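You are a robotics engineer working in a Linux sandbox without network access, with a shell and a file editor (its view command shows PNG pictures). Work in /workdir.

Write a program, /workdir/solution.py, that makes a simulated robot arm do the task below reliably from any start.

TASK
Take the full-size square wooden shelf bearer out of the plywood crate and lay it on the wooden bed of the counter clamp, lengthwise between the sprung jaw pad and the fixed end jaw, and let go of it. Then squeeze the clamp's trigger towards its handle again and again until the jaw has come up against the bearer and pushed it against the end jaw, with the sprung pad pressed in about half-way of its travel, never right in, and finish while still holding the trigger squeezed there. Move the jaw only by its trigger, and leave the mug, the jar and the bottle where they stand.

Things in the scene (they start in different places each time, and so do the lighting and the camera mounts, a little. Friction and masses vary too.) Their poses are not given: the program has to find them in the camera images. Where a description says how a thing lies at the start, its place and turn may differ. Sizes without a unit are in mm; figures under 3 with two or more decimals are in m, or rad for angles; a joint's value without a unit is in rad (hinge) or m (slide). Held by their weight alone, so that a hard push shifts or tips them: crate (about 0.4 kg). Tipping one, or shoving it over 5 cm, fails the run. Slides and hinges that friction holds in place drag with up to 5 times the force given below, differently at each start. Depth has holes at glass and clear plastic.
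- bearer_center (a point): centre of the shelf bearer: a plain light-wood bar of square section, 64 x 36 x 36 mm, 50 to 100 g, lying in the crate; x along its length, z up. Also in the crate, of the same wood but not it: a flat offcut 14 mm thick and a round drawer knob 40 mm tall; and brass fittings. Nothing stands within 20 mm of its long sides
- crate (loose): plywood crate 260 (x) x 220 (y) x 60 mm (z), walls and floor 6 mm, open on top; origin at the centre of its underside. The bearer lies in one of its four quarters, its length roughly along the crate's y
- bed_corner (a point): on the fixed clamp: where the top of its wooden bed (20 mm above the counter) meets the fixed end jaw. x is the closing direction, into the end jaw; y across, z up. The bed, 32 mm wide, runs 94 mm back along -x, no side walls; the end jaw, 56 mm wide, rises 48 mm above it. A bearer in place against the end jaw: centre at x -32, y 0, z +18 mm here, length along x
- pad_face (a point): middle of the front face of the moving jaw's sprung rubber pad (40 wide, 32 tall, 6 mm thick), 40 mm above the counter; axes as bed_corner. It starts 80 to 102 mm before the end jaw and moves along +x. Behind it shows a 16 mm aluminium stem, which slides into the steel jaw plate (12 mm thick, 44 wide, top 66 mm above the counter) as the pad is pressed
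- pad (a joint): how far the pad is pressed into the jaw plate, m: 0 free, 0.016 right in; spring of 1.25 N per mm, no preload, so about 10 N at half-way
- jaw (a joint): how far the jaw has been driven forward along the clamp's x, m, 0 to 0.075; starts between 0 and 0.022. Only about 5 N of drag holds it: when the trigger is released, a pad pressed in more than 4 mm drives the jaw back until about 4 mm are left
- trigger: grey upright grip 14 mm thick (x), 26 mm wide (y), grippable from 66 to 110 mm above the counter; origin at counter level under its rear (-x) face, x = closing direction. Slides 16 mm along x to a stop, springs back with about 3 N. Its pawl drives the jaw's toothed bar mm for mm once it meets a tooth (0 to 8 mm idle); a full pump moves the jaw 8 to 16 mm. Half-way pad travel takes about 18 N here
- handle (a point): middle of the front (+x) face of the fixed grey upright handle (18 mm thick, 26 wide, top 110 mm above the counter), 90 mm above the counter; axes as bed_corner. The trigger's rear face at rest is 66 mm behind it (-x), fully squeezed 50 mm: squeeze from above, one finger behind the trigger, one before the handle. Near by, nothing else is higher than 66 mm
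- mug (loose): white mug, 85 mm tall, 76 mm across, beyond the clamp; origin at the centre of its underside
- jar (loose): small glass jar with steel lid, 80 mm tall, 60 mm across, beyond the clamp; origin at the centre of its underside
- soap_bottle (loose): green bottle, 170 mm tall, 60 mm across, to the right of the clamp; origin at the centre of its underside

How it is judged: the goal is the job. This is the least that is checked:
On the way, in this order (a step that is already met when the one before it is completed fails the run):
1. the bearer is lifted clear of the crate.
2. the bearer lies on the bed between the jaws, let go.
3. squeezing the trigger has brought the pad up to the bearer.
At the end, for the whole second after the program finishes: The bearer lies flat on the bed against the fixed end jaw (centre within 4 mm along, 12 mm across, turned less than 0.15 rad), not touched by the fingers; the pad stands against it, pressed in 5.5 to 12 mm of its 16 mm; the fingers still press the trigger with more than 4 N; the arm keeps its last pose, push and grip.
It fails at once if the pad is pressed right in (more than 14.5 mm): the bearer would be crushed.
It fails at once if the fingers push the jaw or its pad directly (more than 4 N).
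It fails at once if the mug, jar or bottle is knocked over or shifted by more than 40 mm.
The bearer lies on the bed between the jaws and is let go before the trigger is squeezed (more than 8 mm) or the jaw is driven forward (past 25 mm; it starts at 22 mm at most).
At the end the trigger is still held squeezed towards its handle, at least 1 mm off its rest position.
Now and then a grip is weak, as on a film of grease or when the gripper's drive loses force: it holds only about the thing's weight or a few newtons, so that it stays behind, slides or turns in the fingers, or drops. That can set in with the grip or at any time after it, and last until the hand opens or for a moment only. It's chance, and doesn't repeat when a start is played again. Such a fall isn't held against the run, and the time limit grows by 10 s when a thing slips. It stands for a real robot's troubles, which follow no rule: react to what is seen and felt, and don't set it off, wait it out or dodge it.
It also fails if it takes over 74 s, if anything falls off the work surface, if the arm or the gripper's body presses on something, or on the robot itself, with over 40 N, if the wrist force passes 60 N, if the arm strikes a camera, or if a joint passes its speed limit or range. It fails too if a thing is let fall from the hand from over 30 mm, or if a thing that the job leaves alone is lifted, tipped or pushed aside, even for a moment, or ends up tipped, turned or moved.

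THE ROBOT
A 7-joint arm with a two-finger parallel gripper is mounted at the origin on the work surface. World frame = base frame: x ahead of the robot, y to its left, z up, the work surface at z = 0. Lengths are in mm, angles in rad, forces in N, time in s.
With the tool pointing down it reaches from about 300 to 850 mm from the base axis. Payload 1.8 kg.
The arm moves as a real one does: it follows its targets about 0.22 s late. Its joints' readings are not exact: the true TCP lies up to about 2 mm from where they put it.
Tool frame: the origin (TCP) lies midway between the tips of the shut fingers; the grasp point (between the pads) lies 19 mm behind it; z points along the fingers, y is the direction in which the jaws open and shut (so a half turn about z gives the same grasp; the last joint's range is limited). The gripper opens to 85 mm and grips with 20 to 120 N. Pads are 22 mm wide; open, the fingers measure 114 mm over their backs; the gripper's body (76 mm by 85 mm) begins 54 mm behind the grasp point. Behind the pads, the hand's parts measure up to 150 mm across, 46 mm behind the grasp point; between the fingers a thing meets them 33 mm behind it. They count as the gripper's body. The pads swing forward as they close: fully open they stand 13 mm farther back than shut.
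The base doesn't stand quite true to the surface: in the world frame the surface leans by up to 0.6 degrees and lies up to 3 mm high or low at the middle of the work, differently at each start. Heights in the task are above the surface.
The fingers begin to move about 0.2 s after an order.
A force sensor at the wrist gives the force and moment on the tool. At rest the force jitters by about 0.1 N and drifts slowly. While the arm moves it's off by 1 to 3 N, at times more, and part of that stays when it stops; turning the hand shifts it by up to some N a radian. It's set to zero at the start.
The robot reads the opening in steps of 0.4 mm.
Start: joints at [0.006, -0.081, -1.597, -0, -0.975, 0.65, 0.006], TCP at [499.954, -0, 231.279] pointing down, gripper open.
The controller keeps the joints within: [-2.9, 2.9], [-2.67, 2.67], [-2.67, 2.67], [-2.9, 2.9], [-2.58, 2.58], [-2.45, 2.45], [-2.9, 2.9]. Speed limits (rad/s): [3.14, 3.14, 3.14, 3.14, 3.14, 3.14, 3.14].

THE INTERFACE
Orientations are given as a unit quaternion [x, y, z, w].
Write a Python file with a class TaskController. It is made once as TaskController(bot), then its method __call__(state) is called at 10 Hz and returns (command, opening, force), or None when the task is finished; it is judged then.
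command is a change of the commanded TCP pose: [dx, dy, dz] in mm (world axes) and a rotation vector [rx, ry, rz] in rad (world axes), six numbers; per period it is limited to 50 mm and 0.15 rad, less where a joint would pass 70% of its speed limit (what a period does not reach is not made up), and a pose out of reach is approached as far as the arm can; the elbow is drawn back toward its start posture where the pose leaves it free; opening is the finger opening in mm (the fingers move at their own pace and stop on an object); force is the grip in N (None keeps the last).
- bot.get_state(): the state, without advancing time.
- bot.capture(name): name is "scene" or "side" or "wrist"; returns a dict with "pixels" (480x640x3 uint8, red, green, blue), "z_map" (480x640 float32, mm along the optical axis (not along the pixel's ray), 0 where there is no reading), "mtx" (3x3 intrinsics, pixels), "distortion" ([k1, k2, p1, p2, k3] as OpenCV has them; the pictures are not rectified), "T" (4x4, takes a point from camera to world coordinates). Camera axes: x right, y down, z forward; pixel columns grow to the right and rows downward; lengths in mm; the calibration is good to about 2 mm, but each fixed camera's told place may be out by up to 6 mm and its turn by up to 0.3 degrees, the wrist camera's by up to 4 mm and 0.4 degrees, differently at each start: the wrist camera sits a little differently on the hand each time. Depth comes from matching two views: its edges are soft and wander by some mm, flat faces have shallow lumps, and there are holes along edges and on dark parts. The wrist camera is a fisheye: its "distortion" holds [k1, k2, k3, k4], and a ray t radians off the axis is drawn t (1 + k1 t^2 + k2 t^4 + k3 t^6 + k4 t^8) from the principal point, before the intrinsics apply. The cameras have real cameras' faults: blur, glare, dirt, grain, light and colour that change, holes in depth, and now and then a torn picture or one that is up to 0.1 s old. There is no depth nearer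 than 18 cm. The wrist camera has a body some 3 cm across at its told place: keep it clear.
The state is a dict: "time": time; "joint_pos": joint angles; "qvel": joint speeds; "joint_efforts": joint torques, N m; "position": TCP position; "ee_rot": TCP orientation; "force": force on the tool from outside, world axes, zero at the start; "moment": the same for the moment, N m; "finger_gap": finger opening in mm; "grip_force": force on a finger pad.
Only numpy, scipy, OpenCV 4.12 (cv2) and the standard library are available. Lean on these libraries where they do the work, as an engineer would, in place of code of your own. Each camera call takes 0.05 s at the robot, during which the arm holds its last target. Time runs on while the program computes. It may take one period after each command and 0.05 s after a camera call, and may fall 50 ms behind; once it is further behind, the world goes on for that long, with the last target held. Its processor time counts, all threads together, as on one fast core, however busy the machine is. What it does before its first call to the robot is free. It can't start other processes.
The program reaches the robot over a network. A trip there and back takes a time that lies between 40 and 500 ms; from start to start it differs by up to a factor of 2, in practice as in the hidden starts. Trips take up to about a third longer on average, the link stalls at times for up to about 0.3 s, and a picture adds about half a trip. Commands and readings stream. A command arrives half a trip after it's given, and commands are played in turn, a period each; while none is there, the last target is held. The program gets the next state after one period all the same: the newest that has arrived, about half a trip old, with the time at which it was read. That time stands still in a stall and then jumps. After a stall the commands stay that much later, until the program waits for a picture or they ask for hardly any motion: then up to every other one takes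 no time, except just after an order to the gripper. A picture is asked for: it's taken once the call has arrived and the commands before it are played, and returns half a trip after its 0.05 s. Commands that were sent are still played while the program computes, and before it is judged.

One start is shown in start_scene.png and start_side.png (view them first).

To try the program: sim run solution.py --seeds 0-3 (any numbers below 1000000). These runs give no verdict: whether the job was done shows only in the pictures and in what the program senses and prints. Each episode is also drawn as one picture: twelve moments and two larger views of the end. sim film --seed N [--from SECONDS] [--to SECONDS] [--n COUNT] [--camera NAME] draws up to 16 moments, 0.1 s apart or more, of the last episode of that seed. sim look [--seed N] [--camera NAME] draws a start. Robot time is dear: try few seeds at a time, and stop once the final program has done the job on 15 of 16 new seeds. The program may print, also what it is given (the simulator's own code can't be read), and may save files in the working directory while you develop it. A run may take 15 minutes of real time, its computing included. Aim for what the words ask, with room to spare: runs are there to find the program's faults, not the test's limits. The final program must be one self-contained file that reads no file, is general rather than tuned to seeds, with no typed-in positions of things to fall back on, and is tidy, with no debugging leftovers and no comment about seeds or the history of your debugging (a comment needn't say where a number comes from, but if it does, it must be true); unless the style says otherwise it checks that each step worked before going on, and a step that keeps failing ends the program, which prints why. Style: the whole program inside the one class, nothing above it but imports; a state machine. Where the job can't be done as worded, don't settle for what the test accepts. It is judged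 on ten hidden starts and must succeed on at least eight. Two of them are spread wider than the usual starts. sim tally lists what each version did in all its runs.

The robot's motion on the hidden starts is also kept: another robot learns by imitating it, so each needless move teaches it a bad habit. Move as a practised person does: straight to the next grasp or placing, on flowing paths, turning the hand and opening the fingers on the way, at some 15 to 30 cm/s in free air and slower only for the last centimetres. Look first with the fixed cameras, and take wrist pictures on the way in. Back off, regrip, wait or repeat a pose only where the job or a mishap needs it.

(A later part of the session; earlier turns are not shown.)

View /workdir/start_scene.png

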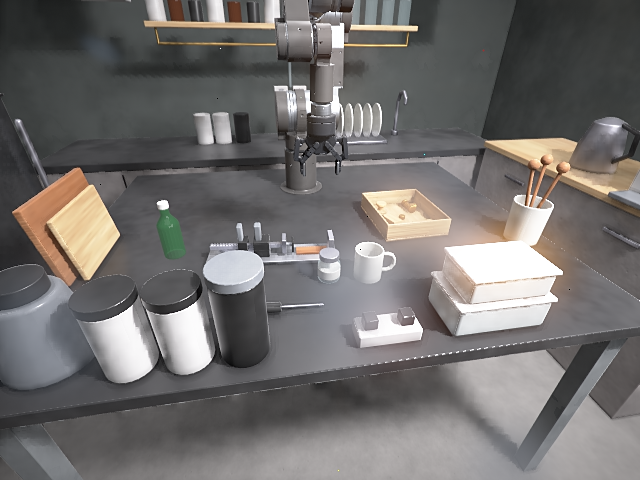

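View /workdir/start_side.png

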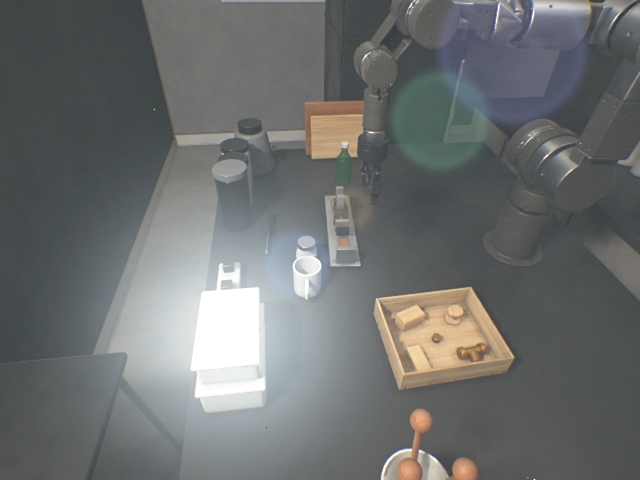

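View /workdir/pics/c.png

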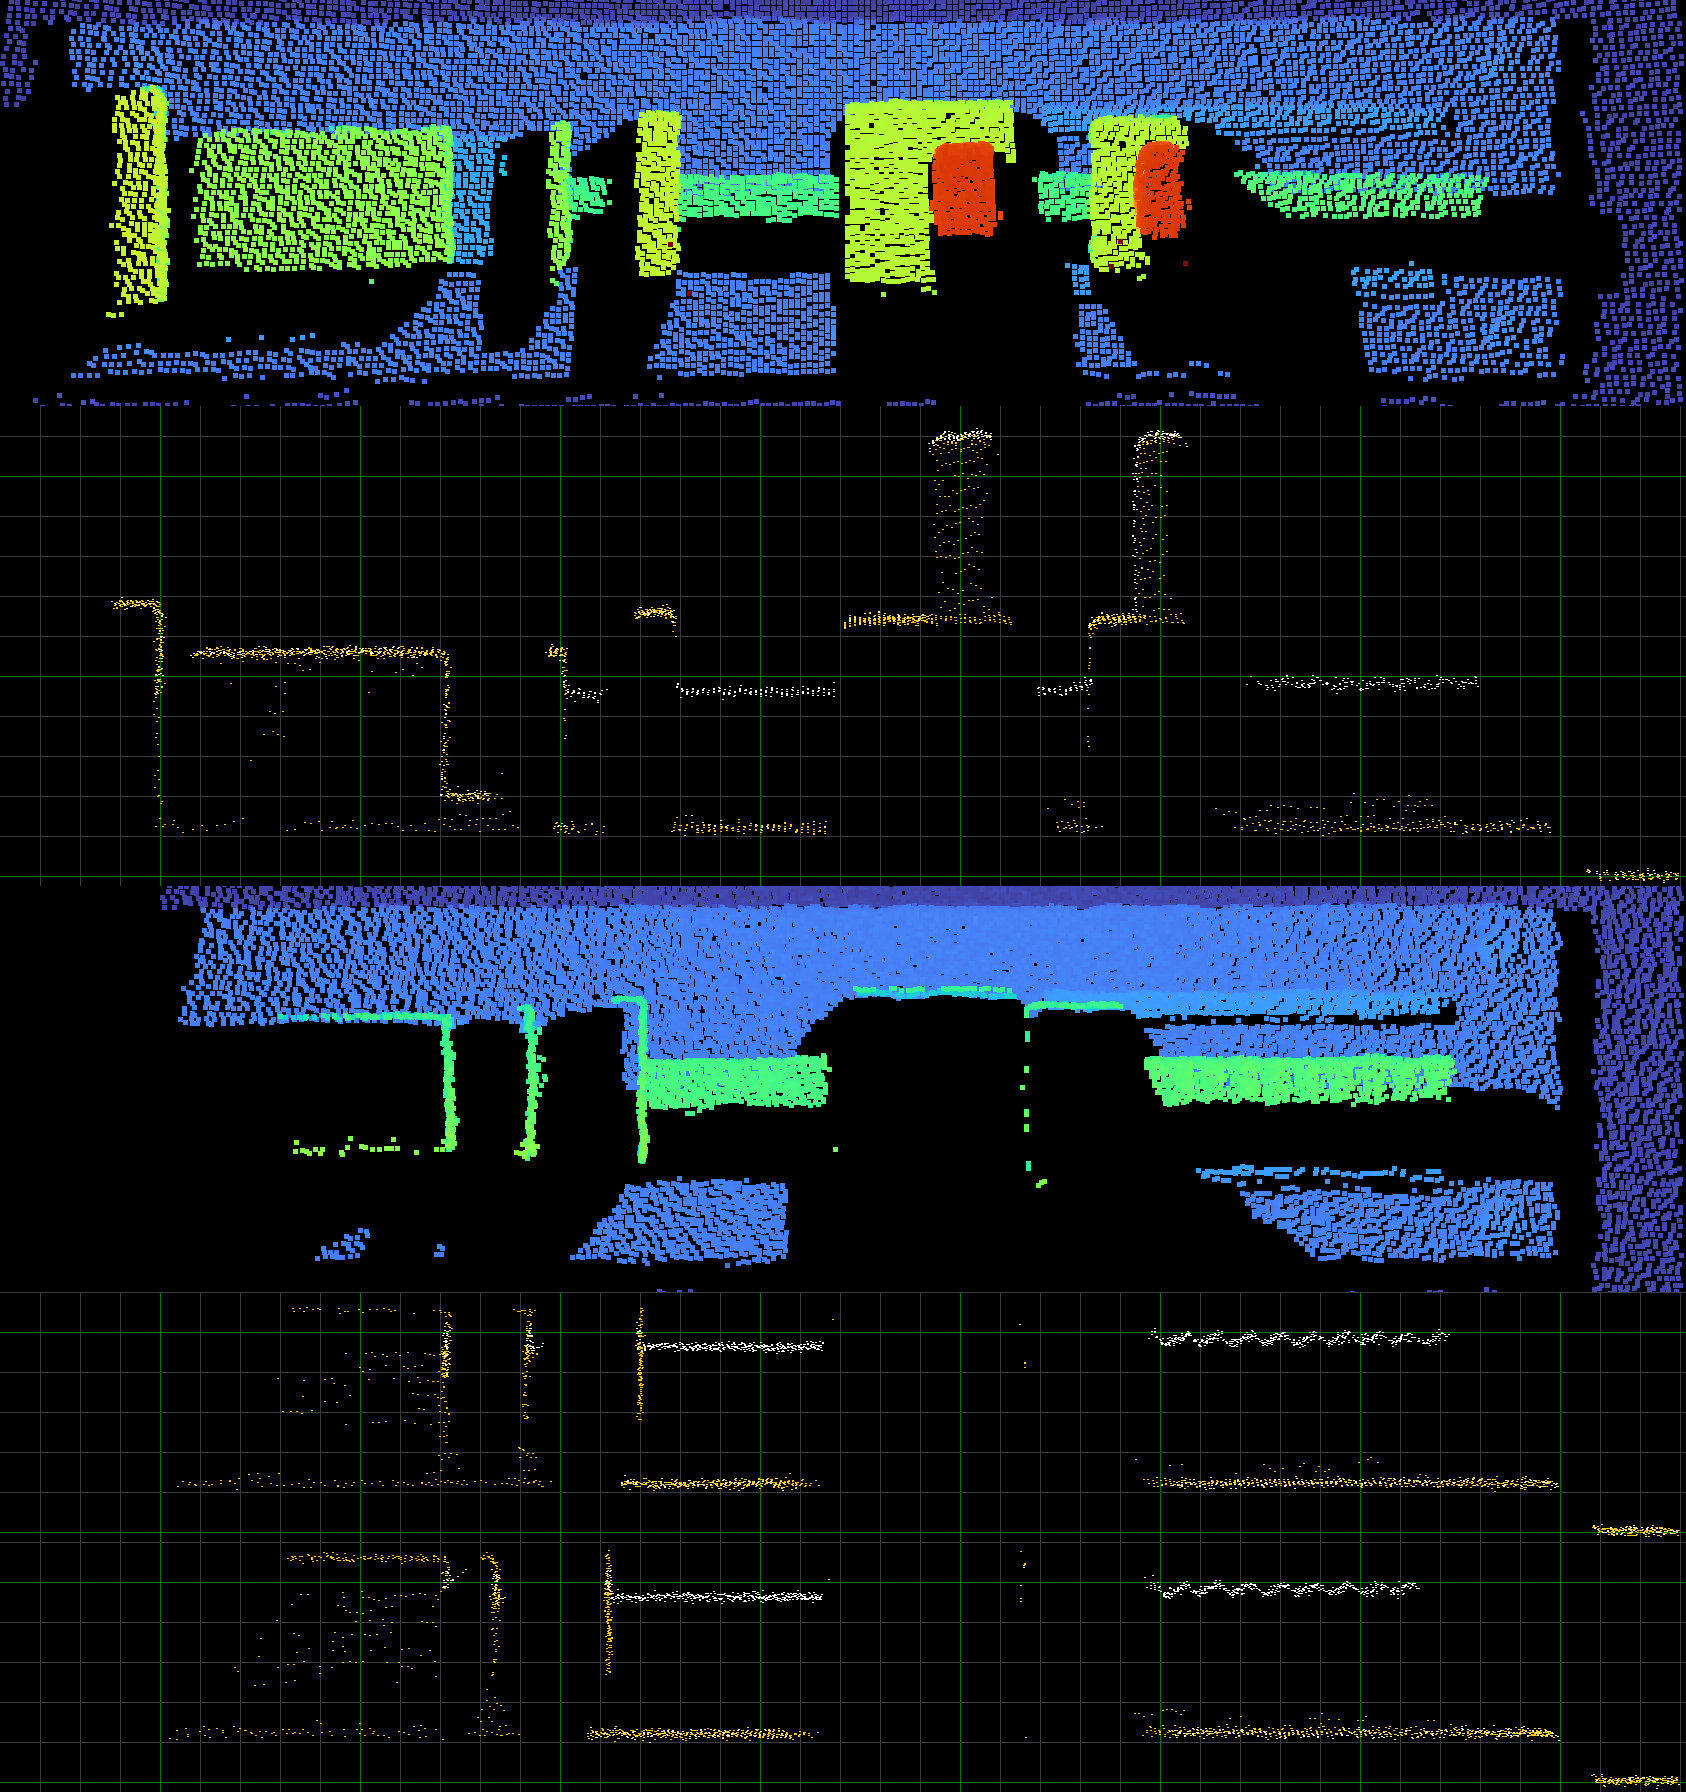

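```bash
cd /workdir; cat > solution.py <<'E'
from collections import Counter

import cv2
import numpy as np
from scipy.optimize import least_squares
from scipy.spatial.transform import Rotation


class TaskController:
    """Lays the shelf bearer in the counter clamp and pumps the trigger until the pad is half-way in.

    A state machine: each state is a generator that yields once per control period and returns
    the next state, or None to finish. Poses are [x, y, z, yaw] in mm and rad. The hand always
    points down. In point clouds and poses of things, z is the height above the counter.
    """

    PERIOD = 0.1
    START_COMMAND = (499.954, 0.0, 231.279, 0.0)
    WORK_AREA = (170.0, 860.0, -560.0, 640.0)
    FAST, TURN_RATE = 270.0, 1.3
    MAX_RETRIES = 4

    # Shapes: boxes (x from, x to, half width, top) in the thing's own frame. Outlines are
    # simplified for the coarse search; there a later box replaces an earlier one.
    BEARER = [(-32, 32, 18, 36)]
    CLAMP = [(-350, 24, 45, 12), (-94, 0, 16, 20), (0, 14, 28, 68), (-214, -170, 23, 64),
             (-258, -232, 20, 64), (-210, -192, 13, 110), (-258, -244, 13, 110)]
    CLAMP_OUTLINE = [(-350, 24, 45, 12), (-94, 0, 16, 20), (0, 14, 28, 66), (-260, -170, 23, 66),
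                     (-258, -192, 13, 110)]
    CRATE_OUTLINE = [(-134, 134, 114, 60), (-120, 120, 100, 6)]
    CRATE_FLOOR, BED_TOP = 6.0, 20.0

    GRASP_HEIGHT = 12.0     # TCP above the bearer's underside
    CARRY_HEIGHT = 145.0
    PLACE_X = -39.0         # bearer's centre along the clamp, clear of both jaws
    BEARER_GRIP = 35.0

    HANDLE_X = -192.0
    SQUEEZE_HEIGHT = 73.0
    GAP_REST, GAP_STOP = 66.0, 50.0
    GAP_RELEASED = 63.5     # lets the pawl fall behind one tooth, never two
    TOOTH_PITCH = 8.0
    PAD_RATE = 1.25
    PLATE_TOUCH_X = -98.0   # jaw plate's rear face when the free pad meets the seated bearer
    PAD_GOAL, PAD_RANGE = 8.3, (7.0, 10.5)

    def __init__(self, bot):
        self.bot = bot
        self.robot = None
        self.command = np.array(self.START_COMMAND)
        self.target = self.command.copy()
        self.opening, self.grip = 85.0, self.BEARER_GRIP
        self.retries = Counter()
        self.rays, self.counter_plane = {}, {}
        self.mount = self.mount_shift = None
        self.clamp = self.bearer = None
        self.hang = (0.0, 0.0)
        self.pad = self.drag = None
        self.stroke_gap = self.GAP_STOP
        self.state = self._survey
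        self.steps = self.state()

    def __call__(self, state):
        self.robot = state
        while True:
            try:
                next(self.steps)
                break
            except StopIteration as finished:
                self.state = finished.value
                if self.state is None:
                    return None
                self.steps = self.state()
        change, self.command = self.target - self.command, self.target.copy()
        return [*change[:3], 0.0, 0.0, change[3]], self.opening, self.grip

    def _retry(self, why, state):
        """The state to go on with after a mishap, or None once that mishap keeps recurring."""
        self.retries[why] += 1
        if self.retries[why] > self.MAX_RETRIES:
            print(f"Giving up: {why}.")
            return None
        print(f"{self.robot['time']:.1f} s: {why}, trying again.")
        return state

    # ---------------------------------------------------------------- states

    def _survey(self):
        """Finds the clamp, the crate and the bearer in it."""
        side = self._points("side")
        points = np.vstack([side, self._points("scene"), self._points("wrist")])
        points = points[points[:, 2] < 125]
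        clamp_score, clamp = self._match(points, self.CLAMP_OUTLINE, 0, 8, range(-180, 180, 8))
        crate_score, crate = self._match(points, self.CRATE_OUTLINE, 0, 8, range(0, 180, 5))
        inside = (np.abs(self._local(points, crate)[:, :2]) < (122, 102)).all(1)
        bearer_score, bearer = self._match(points[inside], self.BEARER, self.CRATE_FLOOR, 3, range(0, 180, 8))
        if min(clamp_score, crate_score, bearer_score) < 0.2:
            yield
            return self._retry("the clamp, crate or bearer is not recognised", self._survey)
        self.clamp, self.bearer = self._fit(points, self.CLAMP, clamp, (12, 6))[0], bearer
        return self._reach

    def _reach(self):
        """Brings the hand over the bearer and measures it and the room beside it."""
        halfway = (self.command[3] + self.clamp[3]) / 2
        self.bearer[3] = self._fold(self.bearer[3], halfway)
        self.opening = 56.0
        yield from self._glide((self._over(self.bearer, 0, 140), self.FAST), (self._over(self.bearer, 0, 110), 150))
        yield from self._settle(across=5)
        points = self._points("wrist")
        near = np.linalg.norm(points[:, :2] - self.bearer[:2], axis=1) < 80
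        yaws = np.degrees(self.bearer[3]) + np.arange(-24, 25, 6)
        score, bearer = self._match(points[near], self.BEARER, self.bearer[2], 3, yaws)
        if score > 0.2:
            bearer, cover = self._fit(points, self.BEARER, bearer, (6, 3))
        if score <= 0.2 or cover < 0.7:
            return self._retry("the bearer is not under the hand", self._search)
        self.bearer[[0, 1, 3]] = bearer[[0, 1, 3]]
        self.opening = self._grasp_opening(points)
        return self._grasp

    def _grasp(self):
        """Lowers the fingers round the bearer and closes them."""
        bumped = self._force_guard(12)
        blocked = yield from self._glide((self._over(self.bearer, 0, 50), 170),
                                         (self._over(self.bearer, 0, self.GRASP_HEIGHT), 90), until=bumped)
        if blocked or (yield from self._settle(height=8, until=bumped)):
            yield from self._back_off()
            return self._retry("the fingers met something on the way to the bearer", self._reach)
        self.opening, self.grip = 0.0, self.BEARER_GRIP
        yield from self._wait(1.0, lambda: self.robot["grip_force"] > 10 and self.robot["finger_gap"] < 39)
        if self._bearer_lost():
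            self.opening = 50.0
            yield from self._back_off()
            return self._retry("the fingers did not close on the bearer", self._search)
        return self._carry

    def _carry(self):
        """Lifts the bearer over the clamp, then measures the end jaw and how the bearer hangs."""
        lifted = self._over(self.bearer, 0, self.CARRY_HEIGHT - self.bearer[2])
        yield from self._glide((lifted, 220), (self._over(self.clamp, self.PLACE_X, self.CARRY_HEIGHT + 5), self.FAST),
                               (self._over(self.clamp, self.PLACE_X, 128), 150), until=self._bearer_lost)
        yield from self._settle(across=4, until=self._bearer_lost)
        if self._bearer_lost():
            return self._dropped
        shot = self._capture("wrist")
        clamp = self._fit(self._points("wrist", shot), self.CLAMP, self.clamp, (12, 6, 3))[0]
        if np.linalg.norm(clamp[:2] - self.clamp[:2]) < 20:
            self.clamp[:2] = clamp[:2]
        self.hang = self._measure_hang(shot)
        return self._place

    def _place(self):
        """Lowers the bearer until it is felt to rest on the bed, and lets go."""
        ahead, lower = self.hang
        x, resting = self.PLACE_X - ahead, self.BED_TOP + self.GRASP_HEIGHT
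        bumped, touched = self._force_guard(9), self._force_guard(4)
        legs = [(self._over(self.clamp, x, resting + lower + 55), 170),
                (self._over(self.clamp, x, resting + 1.3 * lower + 6), 100)]
        stopped = yield from self._glide(*legs, until=lambda: bumped() or self._bearer_lost())
        if not stopped:
            yield from self._glide((self._over(self.clamp, x, resting - 14), 16),
                                   until=lambda: bumped() or self._bearer_lost()
                                   or (touched() and self._lag()[2] < 9))
        if self._bearer_lost():
            return self._dropped
        height = self.robot["position"][2] - self._over(self.clamp, x, resting + lower)[2]
        if height > 20:
            yield from self._back_off()
            self.bearer = self.command * (1, 1, 0, 1)
            return self._retry("the bearer met something above the bed", self._carry)
        self.target[2] = self.robot["position"][2]
        self.opening = 54.0
        if not (yield from self._wait(1.5, lambda: self.robot["finger_gap"] > 39)):
            return self._retry("the fingers do not open", self._place)
        return self._inspect

    def _inspect(self):
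        """Turns the hand towards the trigger, measuring the clamp and checking the bearer on the way."""
        yaw = self._squeeze_pose(self.GAP_REST)[3]
        risen = self._over(self.clamp, self.PLACE_X, max(105, self.command[2]), self.command[3])

        def open_when_clear():
            if self.command[2] > 100:
                self.opening = 85.0

        yield from self._glide((risen, 220), (self._over(self.clamp, -192, 178, yaw), self.FAST),
                               (self._over(self.clamp, -192, 160, yaw), 100), until=open_when_clear)
        yield from self._settle(across=2.5)
        points = self._points("wrist")
        clamp, cover = self._fit(points, self.CLAMP, self.clamp, (10, 5, 2.5))
        if cover < 0.3:
            return self._retry("the clamp is not seen clearly", self._inspect)
        self.clamp[[0, 1, 3]] = clamp[[0, 1, 3]]
        if not self._bearer_on_bed(points, clamp):
            self.bearer = self._over(self.clamp, self.PLACE_X, 0)
            return self._retry("the bearer does not lie straight on the bed", self._search)
        return self._straddle

    def _straddle(self):
        """Lowers one finger behind the trigger and the other before the handle."""
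        goal, bumped = self._squeeze_pose(self.GAP_REST), self._force_guard(12)
        blocked = yield from self._glide((goal + (0, 0, 62, 0), 170), (goal, 120), until=bumped)
        if blocked or (yield from self._settle(height=10, until=bumped)):
            yield from self._back_off()
            return self._retry("the fingers met something on the way to the trigger", self._straddle)
        self.opening, self.grip = self.GAP_REST + 2, 50.0
        yield
        return self._squeeze

    def _squeeze(self):
        """Squeezes to the planned gap, measures the pad's depth and plans what comes next."""
        before = self.pad
        near_goal = before is not None and self.PAD_GOAL - before < 1.5 * self.TOOTH_PITCH
        if near_goal and self.drag is not None:
            self.grip = max(20.0, self.drag + self.PAD_RATE * (self.PAD_GOAL + 4) + 5 * self.retries["the grip gives way"])
        forces = yield from self._work_trigger(self.stroke_gap, 18 if near_goal else 28)
        self.pad = self._measure_pad()
        if self.pad is None:
            print("Giving up: the jaw plate cannot be seen.")
            return None
        gap, remaining = self.robot["finger_gap"], self.PAD_GOAL - self.pad
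        if self.pad < 0 and forces:
            self.drag = float(np.median(forces))
        if self.pad >= self.PAD_RANGE[0] and gap < self.GAP_RELEASED:
            return self._hold
        if gap > self.stroke_gap + 1.5:
            return self._retry("the grip gives way", self._regrip)
        if before is not None and self.pad < before + 0.3:
            if not self._retry("the jaw does not advance", self._squeeze):
                return None
        if self.stroke_gap - remaining > self.GAP_STOP - 0.5:
            self.stroke_gap = max(self.GAP_STOP, self.stroke_gap - remaining)
            return self._squeeze
        self.stroke_gap = max(self.GAP_STOP, self.GAP_STOP + self.TOOTH_PITCH - remaining) \
            if self.stroke_gap < self.GAP_STOP + 0.3 else self.GAP_STOP
        return self._release if self.opening < self.GAP_STOP + 0.3 else self._squeeze

    def _release(self):
        """Lets the trigger spring back for the next tooth."""
        yield from self._ramp_gap(self.GAP_RELEASED, 45)
        yield from self._wait(1.0, lambda: self.robot["finger_gap"] > self.GAP_RELEASED - 9)
        return self._squeeze

    def _regrip(self):
        """Lets go of the trigger. The next tooth may then be anywhere, so the next stroke assumes no idle travel."""
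        yield from self._ramp_gap(self.GAP_REST + 6, 45)
        yield from self._wait(1.0, lambda: self.robot["finger_gap"] > self.GAP_REST + 4)
        pad = self._measure_pad()
        remaining = self.PAD_GOAL - (self.pad if pad is None else pad)
        self.stroke_gap = float(np.clip(self.GAP_REST - remaining, self.GAP_STOP, self.GAP_RELEASED - 1))
        self.pad = None
        return self._squeeze

    def _hold(self):
        """Checks that the squeeze holds, and finishes with it held."""
        yield from self._wait(0.3)
        if self.robot["grip_force"] < 6 or self.robot["finger_gap"] > self.GAP_RELEASED:
            return self._retry("the grip gives way", self._regrip)
        verdict = "Done" if self.pad <= self.PAD_RANGE[1] else "Stopped too deep"
        print(f"{verdict}: pad in {self.pad:.1f} mm, trigger held with {self.robot['grip_force']:.0f} N.")
        return None

    def _dropped(self):
        """Stops above where the bearer slipped away."""
        self.bearer = self._hand_pose()
        self.opening = 56.0
        yield from self._back_off()
        return self._retry("the bearer slipped from the fingers", self._search)

    def _search(self):
        """Looks for the bearer near where it last was: in the crate, on the counter or on the bed."""
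        yield from self._settle(across=5, height=10)
        points = np.vstack([self._points(name) for name in ("side", "scene", "wrist")])
        points = points[(points[:, 2] < 100) & (np.linalg.norm(points[:, :2] - self.bearer[:2], axis=1) < 320)]
        score, bearer = max((self._match(points, self.BEARER, ground, 4, range(0, 180, 12))
                             for ground in (0, self.CRATE_FLOOR, self.BED_TOP)), key=lambda found: found[0])
        if score < 0.25:
            yield from self._glide((np.r_[self.bearer[:2], 240, self.command[3]], self.FAST))
            return self._retry("the bearer is not found lying flat", self._search)
        self.bearer = bearer
        return self._reach

    # ---------------------------------------------------------------- motion

    def _over(self, thing, x, height, yaw=None):
        """Hand pose at x along a thing and at a height above its origin."""
        xy = thing[:2] + self._turn(thing[3]) @ (x, 0)
        counter = self.counter_plane["wrist"] @ (*xy, 1)
        return np.r_[xy, counter + thing[2] + height, thing[3] if yaw is None else yaw]

    def _squeeze_pose(self, gap):
        """Hand pose that keeps the front pad still on the handle while the fingers close and swing forward."""
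        travel = self.GAP_REST - min(gap, self.GAP_REST)
        x = self.HANDLE_X - (self.GAP_REST - travel) / 2
        return self._over(self.clamp, x, self.SQUEEZE_HEIGHT + 0.23 * travel, self._fold(self.clamp[3] - np.pi / 2, 0))

    def _glide(self, *legs, until=None):
        """Follows (pose, speed) legs with rounded corners. True if `until` cut it short."""
        times, poses = [0.0], [self.target]
        for pose, speed in legs:
            step = pose - poses[-1]
            times.append(times[-1] + max(np.linalg.norm(step[:3]) / speed, abs(step[3]) / self.TURN_RATE, 1e-3))
            poses.append(pose)
        ticks = np.arange(-2, np.ceil(times[-1] / self.PERIOD) + 4) * self.PERIOD
        window = np.array([1, 2, 2, 1]) / 6
        path = np.column_stack([np.convolve(np.interp(ticks, times, axis), window, "valid") for axis in np.transpose(poses)])
        for pose in path:
            if until and until():
                return True
            self.target = pose
            yield
        return False

    def _wait(self, seconds, until=None):
        """Holds the target for a time. True if `until` cut it short."""
        for _ in range(round(seconds / self.PERIOD)):
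            if until and until():
                return True
            yield
        return False

    def _settle(self, across=np.inf, height=np.inf, until=None):
        """Waits until the hand is this close to its target. True if `until` cut it short."""
        def arrived():
            lag = self._lag()
            return np.hypot(*lag[:2]) + 60 * abs(lag[3]) < across and abs(lag[2]) < height

        yield from self._wait(1.5, lambda: arrived() or (until and until()))
        return bool(until and until())

    def _back_off(self):
        """Goes straight up from where the hand is to a safe height."""
        here = self._hand_pose()
        self.target = self.target + np.clip(here - self.target, (-25, -25, 0, -0.1), (25, 25, 30, 0.1))
        yield
        yield from self._glide((np.r_[self.target[:2], max(self.target[2], self.CARRY_HEIGHT + 10), self.target[3]], 200))

    def _ramp_gap(self, gap, speed):
        """Works the fingers and the arm together towards a gap, noting the grip force late in the stroke."""
        forces = []
        steps = int(np.ceil(abs(gap - self.opening) / (speed * self.PERIOD)))
        for self.opening in np.linspace(self.opening, gap, steps + 1)[1:]:
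            self.target = self._squeeze_pose(self.opening)
            yield
        return forces

    def _work_trigger(self, gap, speed):
        """Squeezes to a gap. Returns the grip forces felt while the pawl was driving the jaw."""
        forces = []

        def closed():
            if self.GAP_STOP + 0.8 < self.robot["finger_gap"] < self.GAP_STOP + 5.5:
                forces.append(self.robot["grip_force"])
            return self.robot["finger_gap"] < gap + 0.9

        yield from self._ramp_gap(gap, speed)
        yield from self._wait(1.0, closed)
        return forces

    def _hand_pose(self):
        x_axis = Rotation.from_quat(self.robot["ee_rot"]).apply((1, 0, 0))
        return np.r_[self.robot["position"], self._fold(np.arctan2(x_axis[1], x_axis[0]), self.command[3])]

    def _lag(self):
        return self._hand_pose() - self.command

    def _force_guard(self, limit):
        """A test for an upward push on the hand, over what it feels now."""
        rest = self.robot["force"][2]
        return lambda: self.robot["force"][2] - rest > limit

    def _bearer_lost(self):
        return not 30 < self.robot["finger_gap"] < 44

    # ---------------------------------------------------------------- cameras

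    def _capture(self, name):
        """A picture with the ray of each pixel; the wrist camera's place is corrected."""
        shot = dict(self.bot.capture(name))
        if name not in self.rays:
            self.rays[name] = self._pixel_rays(shot, fisheye=name == "wrist")
        if name == "wrist":
            if self.mount is None:
                self._calibrate_mount(shot)
            shot["T"] = shot["T"] @ self.mount_shift
        return shot

    @staticmethod
    def _pixel_rays(shot, fisheye):
        """Each pixel's ray at unit depth, interpolated from every fourth pixel."""
        rows, columns = shot["z_map"].shape
        grid = np.dstack(np.meshgrid(np.arange(1.5, columns, 4), np.arange(1.5, rows, 4)))
        undistort = cv2.fisheye.undistortPoints if fisheye else cv2.undistortPoints
        flat = undistort(grid.reshape(-1, 1, 2), shot["mtx"], np.asarray(shot["distortion"], float))
        flat = cv2.resize(flat.reshape(grid.shape), (columns, rows))
        return np.dstack([flat, np.ones((rows, columns))]).astype(np.float32)

    def _points(self, name, shot=None):
        """The work area's point cloud, without the smeared points along depth edges."""
        shot = shot or self._capture(name)
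        depth, kernel = shot["z_map"], np.ones((3, 3), np.uint8)
        spread = cv2.dilate(depth, kernel) - cv2.erode(np.where(depth > 0, depth, np.float32(1e6)), kernel)
        keep = (depth > 0) & (spread < 0.025 * depth)
        if name == "wrist":
            keep[::2] = keep[:, ::2] = False
        points = (self.rays[name][keep] * depth[keep, None]) @ shot["T"][:3, :3].T + shot["T"][:3, 3]
        x0, x1, y0, y1 = self.WORK_AREA
        points = points[((points > (x0, y0, -25)) & (points < (x1, y1, 150))).all(1)]
        if name not in self.counter_plane:
            self.counter_plane[name] = self._fit_counter(points[::7])
        plane = self.counter_plane[name]
        points[:, 2] -= points[:, :2] @ plane[:2] + plane[2]
        return points

    @staticmethod
    def _fit_counter(points):
        design = np.c_[points[:, :2], np.ones(len(points))]
        plane = np.array([0, 0, np.median(points[points[:, 2] < 20, 2])])
        for band in (8, 5, 3, 2.5, 2.5):
            near = np.abs(points[:, 2] - design @ plane) < band
            plane = np.linalg.lstsq(design[near], points[near, 2], rcond=None)[0]
        return plane

    @staticmethod
    def _silhouette(shot):
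        """Where there is no depth, specks aside: the fingers and what they hold are too near for it."""
        return cv2.medianBlur(np.uint8(shot["z_map"] == 0), 7) > 0

    def _pixel_of(self, point):
        """Row and column at which the wrist camera sees a point of the tool frame, and its depth."""
        seen = np.linalg.solve(self.mount, (*point, 1))[:3]
        miss = np.abs(self.rays["wrist"][::2, ::2, :2] - seen[:2] / seen[2]).sum(2)
        row, column = np.unravel_index(miss.argmin(), miss.shape)
        return 2 * row, 2 * column, seen[2]

    def _calibrate_mount(self, shot):
        """Finds the wrist camera's sideways error from the open fingers, which lie evenly about the tool axis."""
        robot, tool = self.bot.get_state(), np.eye(4)
        tool[:3, :3], tool[:3, 3] = Rotation.from_quat(robot["ee_rot"]).as_matrix(), robot["position"]
        self.mount = np.linalg.solve(tool, shot["T"])
        middle_row, column, depth = self._pixel_of((-11, 0, -25))
        told = np.linalg.solve(self.mount, (-11, 0, -25, 1))[0]
        hidden, errors = self._silhouette(shot), []
        for row in range(middle_row - 15, middle_row + 15):
            left, right = column - hidden[row, column::-1].argmax(), column + hidden[row, column:].argmax()
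            edges = depth * self.rays["wrist"][row, [left, right], 0]
            if abs(edges[1] - edges[0] - robot["finger_gap"]) < 10:
                errors.append(told - edges.mean())
        self.mount_shift = np.eye(4)
        self.mount_shift[0, 3] = np.clip(np.median(errors), -5, 5) if errors else 0
        self.mount = self.mount @ self.mount_shift

    # ---------------------------------------------------------------- measuring

    def _grasp_opening(self, points):
        """An opening that shares the room evenly between the bearer and what stands beside it."""
        x, y, z = self._local(points, self.bearer).T
        beside = (np.abs(x) < 16) & (np.abs(y) > 25) & (z > self.GRASP_HEIGHT - 2)
        finger_thickness = 14.5 + np.clip(z[beside] - self.GRASP_HEIGHT - 38, 0, 18)
        room = np.sort(np.abs(y[beside]) - finger_thickness)
        return float(np.clip(18 + room[5], 43, 56)) if len(room) > 5 else 56.0

    def _measure_hang(self, shot):
        """How far the bearer has slid forward and down in the fingers, from the two ends of its silhouette."""
        row, column, _ = self._pixel_of((0, 0, 0))
        hidden = self._silhouette(shot)[:, column - 20:column + 20].mean(1) > 0.5
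        ends = [row - hidden[row::-1].argmin(), row + hidden[row:].argmin()]
        rays = self.rays["wrist"][ends, column] @ self.mount[:3, :3].T
        normals = np.c_[rays[:, 2], -rays[:, 0]]
        corners = np.array([(32, self.GRASP_HEIGHT), (-32, self.GRASP_HEIGHT - 36)])
        ahead, lower = np.linalg.lstsq(normals, (normals * (self.mount[[0, 2], 3] - corners)).sum(1), rcond=None)[0]
        if abs(ahead) > 20 or not -10 < lower < 35:
            return 0.0, 20.0
        return (ahead, max(lower, 0.0)) if max(abs(ahead), lower) > 5 else (0.0, 0.0)

    def _bearer_on_bed(self, points, clamp):
        """Whether the bearer lies flat and straight between the jaws."""
        local = self._local(points, clamp)
        local = local[(local[:, 0] < -3) & (local[:, 0] > -105) & (np.abs(local[:, 1]) < 45) & (local[:, 2] > 26)]
        bearer, cover = self._fit(local, self.BEARER, np.array([self.PLACE_X, 0, self.BED_TOP, 0]), (8, 5, 2.5))
        return cover > 0.7 and abs(bearer[1]) < 8 and abs(bearer[2] - self.BED_TOP) < 4 and abs(bearer[3]) < 0.14

    def _measure_pad(self):
        """The pad's depth against a seated bearer (negative: travel still to go), from the jaw plate's rear face."""
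        for _ in range(4):
            x, y, z = self._local(self._points("wrist"), self.clamp).T
            x = np.sort(x[(x > -145) & (x < -75) & (np.abs(y) > 9) & (np.abs(y) < 19) & (z > 29) & (z < 54)])
            neighbours = np.searchsorted(x, x + 1.5) - np.searchsorted(x, x - 1.5)
            if len(x) and neighbours.max() >= 20:
                face = x[np.argmax(neighbours > 0.5 * neighbours.max())]
                return float(np.median(x[np.abs(x - face) < 3.5])) - self.PLATE_TOUCH_X
        return None

    # ---------------------------------------------------------------- geometry

    @staticmethod
    def _turn(yaw):
        return np.array([[np.cos(yaw), -np.sin(yaw)], [np.sin(yaw), np.cos(yaw)]])

    @staticmethod
    def _fold(yaw, near):
        """The yaw, give or take half turns, that lies closest to another."""
        return near + (yaw - near + np.pi / 2) % np.pi - np.pi / 2

    def _local(self, points, pose):
        return np.c_[(points[:, :2] - pose[:2]) @ self._turn(pose[3]), points[:, 2] - pose[2]]

    def _match(self, points, boxes, ground, cell, degrees):
        """Best (score, pose) for a shape ringed by bare ground, by correlation with the height map."""
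        if len(points) < 50:
            return -1.0, np.zeros(4)
        margin = 14
        x0, x1 = min(box[0] for box in boxes) - margin, max(box[1] for box in boxes) + margin
        half_width, middle = max(box[2] for box in boxes) + margin, np.array([(x0 + x1) / 2, 0])
        corner = points[:, :2].min(0)
        index = ((points[:, :2] - corner) / cell).astype(int)
        heights = np.full(index.max(0) + 1, -np.inf, np.float32)
        np.maximum.at(heights, tuple(index.T), np.float32(points[:, 2] - ground))
        agreement = {level: np.float32(np.isfinite(heights) * (1.5 * np.exp(-((heights - level - 1) / 6) ** 2) - 0.5))
                     for level in {0, *(box[3] for box in boxes)}}
        reach = int(np.hypot((x1 - x0) / 2, half_width) / cell) + 1
        grid = cell * np.mgrid[-reach:reach + 1, -reach:reach + 1].transpose(1, 2, 0)
        best = (-1.0, np.zeros(4))
        for yaw in np.radians(degrees):
            x, y = (grid @ self._turn(yaw) + middle).transpose(2, 0, 1)
            tops = np.full(x.shape, -1)
            for start, end, half, top in [(x0, x1, half_width, 0), *boxes]:
                tops[(x > start) & (x < end) & (np.abs(y) < half)] = top
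            score = np.mean([cv2.filter2D(layer, -1, np.float32((tops == level) / max(1, np.sum(tops == level))),
                                          borderType=cv2.BORDER_CONSTANT) for level, layer in agreement.items()], axis=0)
            peak = np.unravel_index(score.argmax(), score.shape)
            if score[peak] > best[0]:
                xy = corner + cell * (np.array(peak) + 0.5) - self._turn(yaw) @ middle
                best = (float(score[peak]), np.r_[xy, ground, yaw])
        return best

    def _fit(self, points, boxes, pose, gates):
        """Fits a shape's surface to the points within shrinking gates.

        Returns its pose and the share of its outline that the fitted points cover.
        """
        starts, ends, halves, tops = np.transpose(boxes)

        def distance(pose, points):
            x, y, z = self._local(points, pose).T[:, :, None]
            beyond = np.array([np.maximum(starts - x, x - ends), np.abs(y) - halves, z - tops])
            return (np.linalg.norm(np.maximum(beyond, 0), axis=0) + np.minimum(beyond.max(0), 0)).min(1)

        x, y, z = self._local(points, pose).T
        points = points[(x > starts.min() - 15) & (x < ends.max() + 15) & (np.abs(y) < halves.max() + 15) & (z > 6)]
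        sample = points[::len(points) // 2500 + 1]
        for gate in gates:
            near = sample[distance(pose, sample) < gate]
            if len(near) < 30:
                return pose, 0.0
            pose = least_squares(distance, pose, args=(near,), loss="soft_l1", x_scale=(1, 1, 1, 0.01), max_nfev=8).x
        fitted = self._local(near[np.abs(distance(pose, near)) < 2.5], pose)
        cells = np.unique((fitted[:, :2] - (starts.min(), -halves.max())) // 6, axis=0)
        return pose, len(cells) * 36 / (2 * halves.max() * (ends.max() - starts.min()))
E
cat > devtail.py <<'E'


Base = TaskController
class TaskController(Base):
    def __init__(s, bot):
        s.log=[]; s.shots=[]
        class B:
            def capture(_, n):
                c=bot.capture(n); s.shots.append((n,s.state.__name__,s.robot['time'],c)); return c
            def get_state(_): return bot.get_state()
        Base.__init__(s,B()); s.last=None
    def _match(s,*a):
        r=Base._match(s,*a); print('  match %.2f'%r[0],r[1].round(2)); return r
    def _fit(s,*a):
        r=Base._fit(s,*a); print('  fit %.2f'%r[1],r[0].round(3)); return r
    def _measure_hang(s,a):
        r=Base._measure_hang(s,a); print('  hang',r,'shift',s.mount_shift[0,3].round(1),'open',s.go); return r
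    def _grasp_opening(s,a):
        s.go=Base._grasp_opening(s,a); return s.go
    def _measure_pad(s):
        r=Base._measure_pad(s); h=s._local(s._hand_pose()[None,:3],s.clamp)[0]
        print('  pad',r and round(r,2),'gap %.1f cmd %.1f gf %.1f lim %.0f drag'%(s.robot['finger_gap'],s.opening,s.robot['grip_force'],s.grip),s.drag and round(s.drag,1),'handle %.1f'%(h[0]+s.robot['finger_gap']/2),'F',s.robot['force'].round(1)); return r
    def inject(s,st,r): return r
    def __call__(s, st):
        r=Base.__call__(s,st)
        if s.state!=s.last: print('%.1f'%st['time'], s.state and s.state.__name__); s.last=s.state
        if r is None:
            import pickle
            s.state=s._hold
            s.bot.capture('wrist')
            k='d/r_%d_%d.pkl'%(s.shots[0][3]['T'][0,3],s.shots[0][3]['T'][1,3]); print(k)
            pickle.dump((s.log,s.shots,s.clamp,s.counter_plane,s.mount,s.mount_shift),open(k,'wb'))
        else:
            r=s.inject(st,r)
            s.log.append((s.state.__name__[1:],st,s.command.copy(),s.opening))
        return r
E
cat solution.py devtail.py > dev.py; sim run dev.py --seeds 0-1
```

```text
seed 0: ran (19.34 s, 0.47 s of it while the program computed)
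  peaks (forces smoothed over 0.04 s; joint_speed as a share of its limit): {'wrist_N': 31.83, 'joint_speed': 0.44}
  printed:
      match 0.40 [485.44  98.16   0.     1.33]
      match 0.36 [390.   372.     0.     0.61]
      match 0.61 [366.52 295.79   6.     0.42]
      fit 0.72 [4.85187e+02 9.66850e+01 1.00000e-03 1.28300e+00]
    0.0 _reach
      match 0.64 [363.25 297.89   6.     0.52]
      fit 1.09 [362.092 296.797   3.782   0.49 ]
    2.9 _grasp
    4.8 _carry
      fit 0.21 [484.966  93.883  -0.704   1.297]
      hang (0.0, 0.0) shift -1.6 open 56.0
    7.1 _place
    9.4 _inspect
      fit 0.60 [4.85227e+02 9.70410e+01 2.98000e-01 1.28700e+00]
      fit 1.28 [-3.8658e+01  1.3850e+00  2.0004e+01  4.0000e-03]
    11.7 _straddle
    13.2 _squeeze
      pad -7.44 gap 50.3 cmd 50.0 gf 16.7 lim 50 drag None handle -193.5 F [-2.5  4.2 32.4]
    14.2 _release
    14.8 _squeeze
      pad 0.4 gap 50.3 cmd 50.0 gf 16.5 lim 50 drag 23.4 handle -193.4 F [-0.4  1.2 15.4]
    15.6 _release
    16.2 _squeeze
      pad 7.85 gap 50.7 cmd 50.1 gf 24.7 lim 39 drag 23.4 handle -193.6 F [-3.6  0.2 22. ]
    17.3 _hold
    Done: pad in 7.8 mm, trigger held with 24 N.
    17.8 None
    d/r_735_863.pkl
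seed 1: ran (21.72 s, 0.47 s of it while the program computed)
  peaks (forces smoothed over 0.04 s; joint_speed as a share of its limit): {'wrist_N': 16.64, 'joint_speed': 0.36}
  printed:
      match 0.40 [571.63  -8.92   0.     1.88]
      match 0.32 [4.2200e+02 3.4805e+02 0.0000e+00 1.7000e-01]
      match 0.55 [482.75 333.17   6.     1.68]
      fit 0.72 [ 5.82329e+02 -1.44120e+01  1.33000e-01  1.84000e+00]
    0.0 _reach
      match 0.81 [485.36 333.59   6.     1.68]
      fit 1.09 [486.685 331.634   5.579   1.711]
    2.8 _grasp
    4.7 _carry
      fit 0.20 [ 5.83641e+02 -1.68550e+01  3.97000e-01  1.85200e+00]
      hang (0.0, 0.0) shift 2.9 open 56.0
    7.4 _place
    9.7 _inspect
      fit 0.61 [580.675 -14.923   0.738   1.847]
      fit 1.25 [-3.8882e+01  5.5000e-02  1.9985e+01 -1.4000e-02]
    12.0 _straddle
    13.4 _squeeze
      pad -23.45 gap 50.7 cmd 50.0 gf 21.6 lim 50 drag None handle -192.8 F [ 0.9 17.6 10.8]
    14.3 _release
    14.9 _squeeze
      pad -15.36 gap 50.3 cmd 50.0 gf 18.1 lim 50 drag 23.0 handle -192.7 F [ 2.4  8.8 -7.5]
    15.7 _release
    16.2 _squeeze
      pad -7.35 gap 50.3 cmd 50.0 gf 20.1 lim 50 drag 17.8 handle -192.8 F [-1.5 11.6  7.4]
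    17.0 _release
    17.6 _squeeze
      pad 0.87 gap 50.7 cmd 50.0 gf 20.9 lim 50 drag 19.5 handle -192.8 F [-0.9 14.1 -3.1]
    18.3 _release
    18.8 _squeeze
      pad 7.61 gap 51.4 cmd 50.6 gf 31.6 lim 35 drag 19.5 handle -192.8 F [-1.4 14.3  8.2]
    19.8 _hold
    Done: pad in 7.6 mm, trigger held with 29 N.
    20.3 None
    d/r_740_882.pkl
seed 0 drawn, picture: /workdir/pics/film_7_0.png
seed 1 drawn, picture: /workdir/pics/film_7_1.png
2 run
```

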